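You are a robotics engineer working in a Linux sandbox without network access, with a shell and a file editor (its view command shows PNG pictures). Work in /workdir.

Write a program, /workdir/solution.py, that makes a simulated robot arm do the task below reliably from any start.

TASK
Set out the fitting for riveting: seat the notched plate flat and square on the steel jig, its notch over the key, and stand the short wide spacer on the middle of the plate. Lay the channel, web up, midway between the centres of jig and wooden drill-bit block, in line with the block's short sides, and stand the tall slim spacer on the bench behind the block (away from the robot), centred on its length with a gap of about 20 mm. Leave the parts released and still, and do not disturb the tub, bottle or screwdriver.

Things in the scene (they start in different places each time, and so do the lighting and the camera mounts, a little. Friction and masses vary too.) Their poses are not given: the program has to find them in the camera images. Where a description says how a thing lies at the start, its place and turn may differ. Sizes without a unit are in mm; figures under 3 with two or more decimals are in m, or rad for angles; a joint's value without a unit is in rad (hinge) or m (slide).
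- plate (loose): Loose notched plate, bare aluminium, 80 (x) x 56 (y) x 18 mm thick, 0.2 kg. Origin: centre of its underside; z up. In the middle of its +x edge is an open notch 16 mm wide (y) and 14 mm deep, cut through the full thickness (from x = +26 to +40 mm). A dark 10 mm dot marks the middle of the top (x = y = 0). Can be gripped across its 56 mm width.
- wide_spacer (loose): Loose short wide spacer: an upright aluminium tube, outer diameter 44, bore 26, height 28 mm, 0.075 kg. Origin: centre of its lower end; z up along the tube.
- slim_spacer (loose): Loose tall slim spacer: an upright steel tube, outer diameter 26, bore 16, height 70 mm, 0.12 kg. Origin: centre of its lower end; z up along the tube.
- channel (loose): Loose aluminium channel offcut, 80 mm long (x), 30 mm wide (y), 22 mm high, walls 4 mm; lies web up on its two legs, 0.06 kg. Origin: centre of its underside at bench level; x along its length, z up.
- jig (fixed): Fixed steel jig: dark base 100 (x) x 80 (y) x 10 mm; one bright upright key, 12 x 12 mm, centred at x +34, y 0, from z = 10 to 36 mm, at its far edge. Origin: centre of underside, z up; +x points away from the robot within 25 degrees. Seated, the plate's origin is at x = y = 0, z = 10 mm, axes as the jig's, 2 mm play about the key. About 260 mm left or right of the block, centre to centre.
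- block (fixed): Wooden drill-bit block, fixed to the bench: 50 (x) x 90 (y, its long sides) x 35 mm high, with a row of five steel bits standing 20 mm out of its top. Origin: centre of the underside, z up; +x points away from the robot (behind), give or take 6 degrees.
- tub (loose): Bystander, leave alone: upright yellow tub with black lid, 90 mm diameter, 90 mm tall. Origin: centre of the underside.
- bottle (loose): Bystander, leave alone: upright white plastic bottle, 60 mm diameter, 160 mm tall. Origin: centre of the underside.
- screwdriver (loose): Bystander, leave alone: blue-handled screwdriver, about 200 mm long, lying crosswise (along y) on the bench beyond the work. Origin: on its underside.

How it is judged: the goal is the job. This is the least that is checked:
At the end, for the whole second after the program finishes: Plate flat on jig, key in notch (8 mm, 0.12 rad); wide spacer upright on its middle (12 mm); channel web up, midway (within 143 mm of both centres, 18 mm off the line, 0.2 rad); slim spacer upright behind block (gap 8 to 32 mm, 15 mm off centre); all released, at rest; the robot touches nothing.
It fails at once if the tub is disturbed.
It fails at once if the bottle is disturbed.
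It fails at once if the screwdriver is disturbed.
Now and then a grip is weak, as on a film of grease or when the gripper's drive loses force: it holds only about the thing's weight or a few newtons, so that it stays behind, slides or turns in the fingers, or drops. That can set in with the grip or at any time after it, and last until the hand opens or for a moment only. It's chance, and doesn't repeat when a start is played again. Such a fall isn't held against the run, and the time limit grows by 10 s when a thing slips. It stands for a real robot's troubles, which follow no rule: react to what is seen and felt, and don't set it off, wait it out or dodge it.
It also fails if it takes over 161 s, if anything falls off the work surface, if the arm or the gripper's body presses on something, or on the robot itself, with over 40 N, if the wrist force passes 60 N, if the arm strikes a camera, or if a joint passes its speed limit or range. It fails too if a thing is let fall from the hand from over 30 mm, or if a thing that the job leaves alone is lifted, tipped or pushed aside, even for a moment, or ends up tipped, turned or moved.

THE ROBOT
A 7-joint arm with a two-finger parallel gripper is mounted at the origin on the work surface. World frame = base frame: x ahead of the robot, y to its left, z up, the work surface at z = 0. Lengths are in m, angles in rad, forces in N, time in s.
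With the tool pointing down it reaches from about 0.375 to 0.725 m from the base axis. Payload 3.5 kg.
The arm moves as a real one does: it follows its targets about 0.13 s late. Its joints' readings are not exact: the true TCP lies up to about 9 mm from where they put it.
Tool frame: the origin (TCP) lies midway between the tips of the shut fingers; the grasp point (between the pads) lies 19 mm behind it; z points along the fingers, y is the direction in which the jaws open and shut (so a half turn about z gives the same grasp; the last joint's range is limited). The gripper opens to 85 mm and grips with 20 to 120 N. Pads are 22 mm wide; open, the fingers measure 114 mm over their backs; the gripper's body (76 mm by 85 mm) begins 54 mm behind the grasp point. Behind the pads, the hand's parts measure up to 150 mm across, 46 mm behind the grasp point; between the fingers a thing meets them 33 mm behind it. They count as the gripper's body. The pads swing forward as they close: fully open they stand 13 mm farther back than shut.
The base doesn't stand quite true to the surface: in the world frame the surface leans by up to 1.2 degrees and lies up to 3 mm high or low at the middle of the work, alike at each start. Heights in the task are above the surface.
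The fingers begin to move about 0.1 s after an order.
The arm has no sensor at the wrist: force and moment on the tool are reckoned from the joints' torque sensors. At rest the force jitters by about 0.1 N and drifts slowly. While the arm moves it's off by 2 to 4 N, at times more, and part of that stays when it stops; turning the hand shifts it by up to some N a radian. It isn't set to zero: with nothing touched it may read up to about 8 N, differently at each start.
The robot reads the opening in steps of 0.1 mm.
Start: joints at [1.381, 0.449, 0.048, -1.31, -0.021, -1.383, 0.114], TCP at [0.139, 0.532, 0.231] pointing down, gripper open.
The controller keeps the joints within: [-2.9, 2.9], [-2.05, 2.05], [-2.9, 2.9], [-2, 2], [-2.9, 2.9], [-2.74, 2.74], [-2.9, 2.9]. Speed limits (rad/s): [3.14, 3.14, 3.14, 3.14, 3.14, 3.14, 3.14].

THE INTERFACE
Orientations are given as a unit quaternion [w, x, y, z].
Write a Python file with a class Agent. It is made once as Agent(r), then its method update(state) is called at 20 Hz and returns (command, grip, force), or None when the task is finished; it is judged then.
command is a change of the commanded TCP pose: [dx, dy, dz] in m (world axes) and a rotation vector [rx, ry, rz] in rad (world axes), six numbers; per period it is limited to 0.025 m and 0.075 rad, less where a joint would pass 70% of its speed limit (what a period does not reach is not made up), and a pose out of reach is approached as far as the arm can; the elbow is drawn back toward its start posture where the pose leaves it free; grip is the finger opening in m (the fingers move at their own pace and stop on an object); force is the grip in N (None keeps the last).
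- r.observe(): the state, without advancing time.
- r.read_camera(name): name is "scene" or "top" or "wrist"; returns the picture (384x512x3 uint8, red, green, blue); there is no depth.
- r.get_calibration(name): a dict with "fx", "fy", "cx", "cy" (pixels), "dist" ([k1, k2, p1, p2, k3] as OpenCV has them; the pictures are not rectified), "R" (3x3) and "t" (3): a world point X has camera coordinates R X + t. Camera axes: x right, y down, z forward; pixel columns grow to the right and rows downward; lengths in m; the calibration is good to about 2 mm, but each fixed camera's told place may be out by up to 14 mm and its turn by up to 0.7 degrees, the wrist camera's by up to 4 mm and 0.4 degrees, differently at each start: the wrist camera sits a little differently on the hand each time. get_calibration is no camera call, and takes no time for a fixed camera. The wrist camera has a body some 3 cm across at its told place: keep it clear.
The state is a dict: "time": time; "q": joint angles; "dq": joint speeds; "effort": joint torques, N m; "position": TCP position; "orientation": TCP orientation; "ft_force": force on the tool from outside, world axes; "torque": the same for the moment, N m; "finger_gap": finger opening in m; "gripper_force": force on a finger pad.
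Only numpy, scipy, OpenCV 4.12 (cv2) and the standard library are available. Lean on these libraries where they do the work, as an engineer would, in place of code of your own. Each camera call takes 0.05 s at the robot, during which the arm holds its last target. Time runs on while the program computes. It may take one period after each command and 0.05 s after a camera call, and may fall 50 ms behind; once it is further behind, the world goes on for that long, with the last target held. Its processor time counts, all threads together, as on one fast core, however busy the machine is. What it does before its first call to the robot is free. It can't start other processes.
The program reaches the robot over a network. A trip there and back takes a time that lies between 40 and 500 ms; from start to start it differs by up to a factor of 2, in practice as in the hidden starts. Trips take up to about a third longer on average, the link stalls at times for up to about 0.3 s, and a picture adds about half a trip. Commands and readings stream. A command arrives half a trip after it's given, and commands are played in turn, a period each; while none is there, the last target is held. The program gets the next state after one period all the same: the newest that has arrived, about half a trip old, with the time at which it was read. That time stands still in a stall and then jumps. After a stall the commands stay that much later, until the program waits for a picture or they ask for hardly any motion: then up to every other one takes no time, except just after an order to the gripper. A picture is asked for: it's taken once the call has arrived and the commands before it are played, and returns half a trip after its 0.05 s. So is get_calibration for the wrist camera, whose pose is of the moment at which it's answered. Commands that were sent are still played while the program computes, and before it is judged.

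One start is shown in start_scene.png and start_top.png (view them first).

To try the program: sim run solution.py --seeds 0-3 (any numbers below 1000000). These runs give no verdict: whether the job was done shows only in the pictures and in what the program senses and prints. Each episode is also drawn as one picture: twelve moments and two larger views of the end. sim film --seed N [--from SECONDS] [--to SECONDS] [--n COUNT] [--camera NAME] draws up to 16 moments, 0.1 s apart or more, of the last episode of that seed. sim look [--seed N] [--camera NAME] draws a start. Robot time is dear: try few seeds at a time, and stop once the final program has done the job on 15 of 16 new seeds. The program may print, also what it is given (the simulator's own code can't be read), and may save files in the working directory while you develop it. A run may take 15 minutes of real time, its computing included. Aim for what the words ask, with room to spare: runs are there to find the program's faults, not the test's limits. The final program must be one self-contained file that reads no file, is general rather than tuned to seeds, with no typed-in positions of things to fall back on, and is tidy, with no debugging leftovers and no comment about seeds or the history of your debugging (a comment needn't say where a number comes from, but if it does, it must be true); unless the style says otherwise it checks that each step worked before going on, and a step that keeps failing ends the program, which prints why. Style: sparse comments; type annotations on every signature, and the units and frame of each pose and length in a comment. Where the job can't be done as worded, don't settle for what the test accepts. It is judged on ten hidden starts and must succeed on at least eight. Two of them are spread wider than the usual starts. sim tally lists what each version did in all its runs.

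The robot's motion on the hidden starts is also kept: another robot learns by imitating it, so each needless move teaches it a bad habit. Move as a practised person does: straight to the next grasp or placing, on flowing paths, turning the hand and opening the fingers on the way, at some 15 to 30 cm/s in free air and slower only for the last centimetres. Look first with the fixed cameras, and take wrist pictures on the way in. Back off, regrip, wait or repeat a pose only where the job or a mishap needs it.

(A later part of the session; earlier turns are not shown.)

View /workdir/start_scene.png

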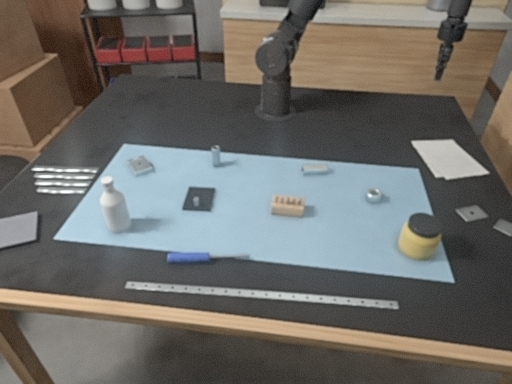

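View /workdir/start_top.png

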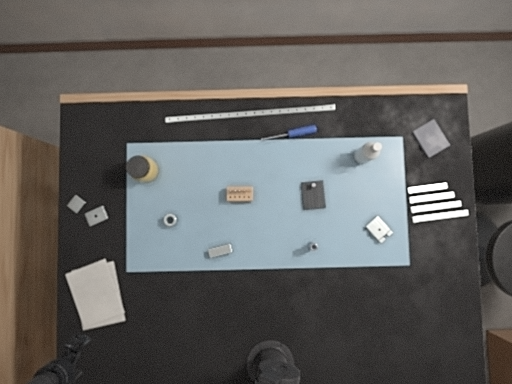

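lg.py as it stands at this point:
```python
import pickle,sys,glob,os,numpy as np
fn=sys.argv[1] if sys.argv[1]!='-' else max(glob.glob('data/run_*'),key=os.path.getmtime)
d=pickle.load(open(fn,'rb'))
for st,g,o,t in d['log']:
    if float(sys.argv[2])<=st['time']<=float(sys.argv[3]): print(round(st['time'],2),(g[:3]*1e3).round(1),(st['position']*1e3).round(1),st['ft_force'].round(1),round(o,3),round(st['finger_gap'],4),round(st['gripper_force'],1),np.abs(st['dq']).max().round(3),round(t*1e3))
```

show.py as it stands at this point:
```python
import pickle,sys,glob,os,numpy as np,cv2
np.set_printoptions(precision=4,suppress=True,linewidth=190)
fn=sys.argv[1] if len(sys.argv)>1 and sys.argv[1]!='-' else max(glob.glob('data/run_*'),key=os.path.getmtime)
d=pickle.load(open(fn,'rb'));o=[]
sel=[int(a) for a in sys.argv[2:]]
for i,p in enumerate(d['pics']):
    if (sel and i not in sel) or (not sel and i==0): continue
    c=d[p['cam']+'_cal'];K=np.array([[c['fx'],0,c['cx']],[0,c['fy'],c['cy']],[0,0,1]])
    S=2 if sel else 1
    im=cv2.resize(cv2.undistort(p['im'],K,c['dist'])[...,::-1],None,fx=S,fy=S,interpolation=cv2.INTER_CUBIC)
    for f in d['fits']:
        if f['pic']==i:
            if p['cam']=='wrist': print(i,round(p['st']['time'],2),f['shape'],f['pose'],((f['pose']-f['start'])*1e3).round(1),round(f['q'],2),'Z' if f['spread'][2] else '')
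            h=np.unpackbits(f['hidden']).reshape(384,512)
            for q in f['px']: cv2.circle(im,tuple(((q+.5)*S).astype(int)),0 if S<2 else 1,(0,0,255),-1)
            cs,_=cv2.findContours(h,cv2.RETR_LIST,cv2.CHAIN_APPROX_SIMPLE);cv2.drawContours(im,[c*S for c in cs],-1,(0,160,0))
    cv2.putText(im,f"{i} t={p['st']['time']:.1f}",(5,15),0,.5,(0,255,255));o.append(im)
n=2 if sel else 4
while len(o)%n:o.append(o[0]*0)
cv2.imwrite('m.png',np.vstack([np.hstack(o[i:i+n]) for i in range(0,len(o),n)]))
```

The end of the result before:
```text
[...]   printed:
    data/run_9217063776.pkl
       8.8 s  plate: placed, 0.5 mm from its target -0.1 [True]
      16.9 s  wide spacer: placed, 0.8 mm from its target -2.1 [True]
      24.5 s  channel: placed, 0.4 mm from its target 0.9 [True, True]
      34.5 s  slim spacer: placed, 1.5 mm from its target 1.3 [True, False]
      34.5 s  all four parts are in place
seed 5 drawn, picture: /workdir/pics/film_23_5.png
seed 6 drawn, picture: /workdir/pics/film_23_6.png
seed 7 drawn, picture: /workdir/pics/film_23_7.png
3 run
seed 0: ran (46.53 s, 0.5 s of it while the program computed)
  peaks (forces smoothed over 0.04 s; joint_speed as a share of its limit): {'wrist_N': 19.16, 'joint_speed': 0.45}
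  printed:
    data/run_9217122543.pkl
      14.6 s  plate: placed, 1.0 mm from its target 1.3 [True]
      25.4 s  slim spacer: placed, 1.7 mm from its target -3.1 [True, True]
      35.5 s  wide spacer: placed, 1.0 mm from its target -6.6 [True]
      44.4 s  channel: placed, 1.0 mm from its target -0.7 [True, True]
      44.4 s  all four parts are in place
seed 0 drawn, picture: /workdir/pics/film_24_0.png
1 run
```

```bash
cd /workdir; python3 lg.py data/run_9217063790.pkl 24.6 27.6; python3 show.py data/run_9217063790.pkl; python3 show.py data/run_9217063790.pkl 8 9 10 11 >/dev/null; cp m.png m2.png; python3 show.py data/run_9217122543.pkl
```

View /workdir/m2.png

```text
24.61 [616.9  85.6  69.2] [613.   14.   70.4] [ 3.9 -6.6 -2.7] 0.0 0.0555 25.2 0.607 0
24.66 [617.5  98.8  69.2] [613.6  27.2  70.5] [ 2.1 -6.5 -1.6] 0.0 0.0555 25.2 0.614 0
24.71 [618.2 112.   69.2] [613.8  40.3  70.8] [ 2.7 -5.6 -3.1] 0.0 0.0555 25.2 0.613 0
24.76 [618.9 125.1  69.2] [613.9  53.3  71.5] [ 4.9 -6.3 -3.6] 0.0 0.0555 25.2 0.628 0
24.81 [619.5 138.3  69.2] [614.2  66.3  71.9] [ 2.7 -8.2 -0.1] 0.0 0.0555 25.2 0.627 0
24.86 [620.2 151.5  69.2] [615.   79.4  72. ] [ 3.4 -6.3 -3.7] 0.0 0.0555 25.2 0.631 0
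24.9 [620.9 164.7  69.2] [615.6  90.4  72.1] [ 3.7 -5.9 -1.6] 0.0 0.0555 25.2 0.638 0
24.96 [621.6 177.9  69.2] [616.4 105.7  72.2] [ 2.6 -6.1 -2.5] 0.0 0.0555 25.2 0.647 0
25.01 [622.2 190.9  69.2] [617.1 118.8  72.2] [ 4.3 -5.4 -1.5] 0.0 0.0555 25.2 0.648 0
25.06 [622.9 203.1  69.2] [617.9 131.9  72.2] [ 2.7 -5.5 -2.4] 0.0 0.0555 25.2 0.65 0
25.11 [623.4 214.1  69.2] [618.6 144.7  72.2] [ 4.1 -5.4 -0.9] 0.0 0.0555 25.2 0.672 0
25.16 [623.9 223.   69.2] [619.4 156.8  72.2] [ 3.8 -4.8 -4.4] 0.0 0.0555 25.2 0.637 0
25.21 [624.2 229.6  69.2] [620.2 169.6  72.2] [ 3.  -6.8 -1.8] 0.0 0.0555 25.2 0.674 0
25.25 [624.4 233.8  69.2] [620.8 180.3  72.2] [ 3.5 -6.9 -2.5] 0.0 0.0555 25.2 0.684 0
25.31 [624.5 236.1  69.2] [621.6 195.1  72.2] [ 3.2 -5.3 -2.5] 0.0 0.0555 25.2 0.616 0
25.36 [624.6 237.   69.2] [622.1 207.5  72.2] [ 4.3 -3.5 -1.8] 0.0 0.0555 25.2 0.562 0
25.41 [624.6 237.2  69. ] [622.5 220.   72.2] [ 2.1 -5.9 -1.1] 0.0 0.0555 25.2 0.473 0
25.46 [624.6 237.2  68.2] [622.5 228.7  72.1] [ 2.  -2.  -3.2] 0.0 0.0555 25.2 0.393 0
25.51 [624.6 237.2  66.2] [622.7 233.4  72.1] [ 3.2 -5.5 -1.1] 0.0 0.0555 25.2 0.257 0
25.56 [624.6 237.2  63.4] [623.1 236.5  72. ] [ 3.2 -4.6 -2.3] 0.0 0.0555 25.2 0.178 0
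25.61 [624.6 237.2  60.1] [623.5 238.1  71.7] [ 2.7 -3.6 -1.4] 0.0 0.0555 25.2 0.114 0
25.65 [624.6 237.2  57.3] [623.8 238.3  71.2] [ 3.2 -4.6 -1.1] 0.0 0.0555 25.2 0.11 0
25.7 [624.6 237.2  55.3] [623.9 237.2  70.1] [ 3.1 -3.2 -1.5] 0.0 0.0555 25.2 0.158 0
25.76 [624.6 237.2  54.4] [624.3 234.8  67.8] [ 2.7 -5.2 -1.4] 0.0 0.0555 25.2 0.11 0
25.81 [624.6 237.2  54.2] [624.4 233.4  65.1] [ 1.9 -5.5 -2. ] 0.0 0.0555 25.2 0.108 0
25.85 [624.6 237.2  54.2] [624.8 232.3  62.8] [ 1.3 -3.6 -1.8] 0.0 0.0555 25.2 0.119 0
25.91 [624.6 237.2  54.2] [625.6 232.4  59.8] [ 3.9 -4.4 -3.4] 0.0 0.0555 25.2 0.112 0
25.95 [624.6 237.2  54.2] [625.5 233.4  58.1] [ 5.3 -4.6 -1.8] 0.0 0.0555 25.2 0.09 0
26.01 [624.6 237.2  54.2] [625.3 234.5  56.3] [ 4.7 -5.3 -4.5] 0.0 0.0555 25.2 0.092 0
26.06 [624.1 237.   54.1] [624.8 235.2  55.4] [ 2.9 -4.7 -0.5] 0.0 0.0555 25.2 0.088 61
26.3 [624.8 236.9  54.1] [623.2 237.6  54.1] [ 3.5 -4.6 -3.5] 0.0 0.0555 25.2 0.033 0
26.35 [626.4 236.5  54.1] [623.2 238.3  54.2] [ 4.1 -4.3 -1.5] 0.0 0.0555 25.2 0.025 0
26.4 [629.1 235.9  54. ] [623.1 239.   54.3] [ 4.5 -3.9 -0.7] 0.0 0.0555 25.2 0.02 0
26.45 [632.8 235.1  53.6] [623.2 239.6  54.3] [ 3.9 -4.7 -3.3] 0.0 0.0555 25.2 0.033 0
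26.5 [637.  234.1  52.5] [623.7 239.9  54.4] [ 3.7 -4.4 -1.9] 0.0 0.0555 25.2 0.067 0
26.54 [641.2 233.2  50.7] [624.8 239.9  54.5] [ 3.5 -4.  -2.2] 0.0 0.0555 25.2 0.114 0
26.59 [644.8 232.4  48. ] [626.7 239.   54.5] [ 2.3 -4.7 -1.4] 0.0 0.0555 25.2 0.182 0
26.65 [647.5 231.8  44.8] [629.8 237.8  54.4] [ 3.2 -4.7 -3.6] 0.0 0.0555 25.2 0.256 0
26.7 [649.2 231.4  41.2] [633.1 237.2  53.8] [ 2.9 -3.4 -1.8] 0.0 0.0555 25.2 0.304 0
26.75 [649.9 231.3  37.5] [636.6 236.8  52.7] [ 3.1 -3.  -1.8] 0.0 0.0555 25.2 0.303 0
26.8 [650.  231.2  33.8] [640.4 235.9  50.8] [ 2.  -4.5 -1.5] 0.0 0.0555 25.2 0.277 0
26.84 [650.  231.2  30.2] [643.4 234.9  48.7] [ 3.9 -3.6 -2.6] 0.0 0.0555 25.2 0.231 0
26.9 [650.  231.2  26.6] [647.2 233.4  45.1] [ 4.3 -3.7 -4. ] 0.0 0.0555 25.2 0.171 0
26.95 [650.  231.2  23.3] [649.6 231.7  41.6] [ 3.9 -5.4 -1.3] 0.0 0.0555 25.2 0.14 0
27.0 [650.  231.2  20.7] [650.9 229.4  38. ] [ 3.4 -4.5 -2.1] 0.0 0.0555 25.2 0.114 0
27.05 [650.  231.2  18.8] [652.1 226.7  34.6] [ 4.9 -6.2 -3.2] 0.0 0.0555 25.2 0.147 0
27.1 [650.  231.2  17.8] [652.3 225.3  31.4] [ 4.9 -5.4 -2.3] 0.0 0.0555 25.2 0.089 0
27.15 [650.  231.2  16.4] [651.9 226.1  28.4] [ 4.2 -3.9 -2.9] 0.0 0.0555 25.2 0.15 0
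27.2 [650.  231.2  26.8] [652.6 227.5  26.5] [ 0.7 -6.5 14.4] 0.0 0.0555 27.2 0.117 0
27.25 [650.  231.2  26.8] [653.1 228.2  25.6] [-1.8 -7.  17.2] 0.0 0.0555 27.6 0.075 0
27.3 [650.  231.2  27. ] [653.2 228.9  24.3] [-1.9 -6.1 16.8] 0.0 0.0555 27.9 0.066 0
27.34 [650.  231.2  27.9] [653.1 229.3  23.3] [ 1.2 -6.3 15.7] 0.0 0.0555 28.1 0.056 0
27.4 [649.9 231.3  30. ] [652.8 229.6  23.4] [ 2.2 -5.9  7.6] 0.0 0.0555 27.1 0.129 0
27.45 [649.3 231.5  33.8] [651.4 231.3  23.5] [ 4.6 -5.5 -0.3] 0.0 0.0555 26.3 0.084 1
27.5 [647.8 231.9  39. ] [650.3 232.   23.4] [ 3.4 -5.5 -2.1] 0.0 0.0555 26.0 0.059 0
27.55 [645.5 232.7  44.7] [649.7 231.7  24. ] [ 3.4 -4.4 -2.8] 0.0 0.0555 26.0 0.063 0
27.6 [642.3 233.7  49.9] [649.4 231.5  25.4] [ 2.7 -5.  -3.4] 0.0 0.0555 26.0 0.068 1
1 4.22 (0.08, 0.03, 0.022) [ 0.5242 -0.0283 -0.0046  0.3278  0.      0.    ] [-1.1 -1.1 -4.6 11.   0.   0. ] 1.0 Z
1 4.22 (0.08, 0.03, 0.022) [ 0.5242 -0.0283 -0.0046  0.3278  0.      0.    ] [0. 0. 0. 0. 0. 0.] 1.0 
2 7.67 (0.08, 0.03, 0.022) [ 0.6235  0.0942  0.0501 -0.0206  0.0011 -0.0005] [-0.9  0.6  0.  -7.   0.   0. ] 0.75 
2 7.67 (0.08, 0.03, 0.022) [ 0.6247  0.0932  0.0448 -0.0009 -0.0739 -0.0005] [-1.5  0.1 -1.4 12.6 25.1  0. ] 0.8 Z
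2 7.67 (0.1, 0.08, 0.036) [ 0.6513  0.2279 -0.0046 -0.3329  0.      0.    ] [ 0.3  0.   0.  -6.9  0.   0. ] 0.73 
2 7.67 (0.05, 0.09, 0.055) [ 0.6332 -0.0305 -0.0046 -0.042   0.      0.    ] [ 2.2  0.8  0.  19.   0.   0. ] 0.58 
3 10.78 (0.08, 0.03, 0.022) [ 0.6437  0.0999 -0.0058 -0.0335  0.      0.    ] [0.3 0.2 0.  8.4 0.  0. ] 0.88 
4 12.46 (0.026, 0.026, 0.07) [ 0.4858  0.0584 -0.0054  0.      0.      0.    ] [0.2 0.3 0.  0.  0.  0. ] 0.95 
5 15.53 (0.026, 0.026, 0.07) [ 0.6256 -0.0309  0.0691 -0.0429 -0.0007  0.0007] [-0.5  0.3  0.   0.   0.   0. ] 0.83 
5 15.53 (0.05, 0.09, 0.055) [ 0.6292 -0.0302 -0.0046 -0.0326  0.      0.    ] [-2.6  0.3  0.  59.4  0.   0. ] 0.76 
5 15.53 (0.2, 0.025, 0.025) [ 0.8005  0.0158 -0.0059  1.3821  0.      0.    ] [0. 0. 0. 0. 0. 0.] 0.0 
6 18.71 (0.026, 0.026, 0.07) [ 0.6871 -0.0319 -0.0063 -0.0326  0.      0.    ] [-0.   0.2  0.   0.   0.   0. ] 0.88 
7 21.71 (0.08, 0.056, 0.018) [ 0.5983 -0.2769 -0.0054  3.7062  0.      0.    ] [ 0.3 -0.7  0.4  6.6  0.   0. ] 0.99 Z
7 21.71 (0.08, 0.056, 0.018) [ 0.5984 -0.2769 -0.0055  3.7063  0.      0.    ] [0.  0.  0.  0.1 0.  0. ] 0.99 
8 26.25 (0.08, 0.056, 0.018) [ 0.6217  0.2365  0.0531 -0.336   0.0015 -0.0022] [-0.2  0.2  0.  -4.4  0.   0. ] 0.9 
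8 26.25 (0.1, 0.08, 0.036) [ 0.6487  0.2307 -0.0078 -0.3186  0.      0.    ] [  0.8   0.3  -3.2 -35.7   0.    0. ] 1.0 Z
8 26.25 (0.1, 0.08, 0.036) [ 0.6487  0.2306 -0.0066 -0.3157  0.      0.    ] [ 0.  -0.   0.   2.8  0.   0. ] 1.0 
9 28.38 (0.08, 0.056, 0.018) [ 0.6201  0.2405  0.0518 -0.3321 -0.0002  0.0003] [  0.4   0.3   0.  -16.1   0.    0. ] 0.72 
9 28.38 (0.08, 0.056, 0.018) [ 0.624   0.2393  0.0541 -0.3181 -0.123   0.0007] [  1.9  -0.5   2.4  -2.1 -22.7   0. ] 0.85 Z
9 28.38 (0.1, 0.08, 0.036) [ 0.6496  0.229  -0.0076 -0.3206  0.      0.    ] [-1.7 -0.9 -1.  45.2  0.   0. ] 1.0 Z
9 28.38 (0.1, 0.08, 0.036) [ 0.6496  0.2291 -0.0068 -0.3192  0.      0.    ] [0.  0.  0.  1.4 0.  0. ] 0.99 
10 31.18 (0.08, 0.056, 0.018) [ 0.65    0.2282  0.0032 -0.3047  0.      0.    ] [-0.4 -0.7  0.  14.5  0.   0. ] 0.91 
11 32.77 (0.044, 0.044, 0.028) [ 0.5897  0.3361 -0.0067  0.      0.      0.    ] [0.1 0.3 0.  0.  0.  0. ] 1.0 
12 35.6 (0.044, 0.044, 0.028) [ 0.6206  0.2369  0.0563 -0.3049  0.0009  0.0002] [ 0.4 -0.6  0.   0.   0.   0. ] 0.77 
12 35.6 (0.08, 0.056, 0.018) [ 0.6507  0.2287  0.0032 -0.3203  0.      0.    ] [  0.3  -0.7   0.  -15.6   0.    0. ] 0.93 
13 38.32 (0.044, 0.044, 0.028) [ 0.6506  0.2289  0.0212 -0.3203  0.      0.    ] [-0.1  0.2  0.   0.   0.   0. ] 0.78 
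1 4.68 (0.08, 0.056, 0.018) [ 0.5166  0.0634 -0.0023  3.8175  0.      0.    ] [-0.1 -0.1 -2.3 13.   0.   0. ] 0.97 Z
1 4.68 (0.08, 0.056, 0.018) [ 0.5166  0.0634 -0.0023  3.8175  0.      0.    ] [ 0. -0.  0.  0.  0.  0.] 0.97 
2 9.08 (0.08, 0.056, 0.018) [ 0.6535 -0.1424  0.0562  0.0327 -0.0016 -0.0011] [ 0.7 -0.5  0.   0.3  0.   0. ] 0.92 
2 9.08 (0.1, 0.08, 0.036) [ 0.6842 -0.1376 -0.0043  0.0443  0.      0.    ] [-0.7 -0.3 -2.  11.9  0.   0. ] 0.98 Z
2 9.08 (0.1, 0.08, 0.036) [ 0.6841 -0.1376 -0.0032  0.0462  0.      0.    ] [-0.   0.   0.   1.9  0.   0. ] 0.99 
3 14.58 (0.08, 0.056, 0.018) [ 0.6848 -0.138   0.0068  0.0471  0.      0.    ] [-0.2 -0.4  0.   0.9  0.   0. ] 0.86 
4 16.99 (0.026, 0.026, 0.07) [ 0.4052 -0.1559 -0.0023 -0.1     0.      0.    ] [0.  0.1 0.  0.  0.  0. ] 0.97 
5 21.08 (0.026, 0.026, 0.07) [ 0.6954  0.1122  0.0727  0.0365 -0.0006 -0.0003] [-0.1 -0.3  0.   0.   0.   0. ] 0.75 
5 21.08 (0.05, 0.09, 0.055) [ 0.6992  0.1165 -0.0023 -0.086   0.      0.    ] [-1.3 -0.7  0.  24.8  0.   0. ] 0.84 
5 21.08 (0.2, 0.025, 0.025) [ 0.8155  0.0265 -0.0022  2.0118  0.      0.    ] [ 0.8  0.3  0.  20.8  0.   0. ] 0.69 
6 25.36 (0.026, 0.026, 0.07) [ 0.7529  0.1078 -0.0045  0.064   0.      0.    ] [-1.  -0.4  0.   0.   0.   0. ] 0.76 
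7 27.49 (0.044, 0.044, 0.028) [ 0.5975  0.2318 -0.0044  0.1     0.      0.    ] [-0.9  0.2  0.   0.   0.   0. ] 0.98 
8 31.89 (0.044, 0.044, 0.028) [ 0.6552 -0.1398  0.06    0.048   0.0002  0.0001] [0.3 0.2 0.  0.  0.  0. ] 0.74 
8 31.89 (0.08, 0.056, 0.018) [ 0.6852 -0.1372  0.0068  0.0462  0.      0.    ] [ 0.5 -0.5  0.  -1.   0.   0. ] 0.92 
9 35.46 (0.044, 0.044, 0.028) [ 0.6852 -0.1382  0.0248  0.0462  0.      0.    ] [-0.1 -0.   0.   0.   0.   0. ] 0.82 
10 37.8 (0.08, 0.03, 0.022) [ 0.472  -0.3034 -0.0012  1.9978  0.      0.    ] [ 0.3 -0.4 -0.8 16.2  0.   0. ] 1.0 Z
10 37.8 (0.08, 0.03, 0.022) [ 0.472  -0.3035 -0.001   1.9979  0.      0.    ] [ 0.1 -0.1  0.   0.1  0.   0. ] 1.0 
11 41.6 (0.08, 0.03, 0.022) [ 0.6714 -0.0112  0.0514 -0.0771 -0.001  -0.0003] [-0.4 -0.1  0.   9.3  0.   0. ] 0.87 
11 41.6 (0.1, 0.08, 0.036) [ 0.6825 -0.1393 -0.0032  0.0568  0.      0.    ] [ -0.   -1.5   0.  -39.4   0.    0. ] 0.71 
11 41.6 (0.05, 0.09, 0.055) [ 0.7005  0.1158 -0.0023 -0.0865  0.      0.    ] [ 1.5  0.8  0.  -0.5  0.   0. ] 0.95 
12 44.36 (0.08, 0.03, 0.022) [ 0.6923 -0.0112 -0.0037 -0.0947  0.      0.    ] [-0.4 -0.4  0.  -8.3  0.   0. ] 1.0
```

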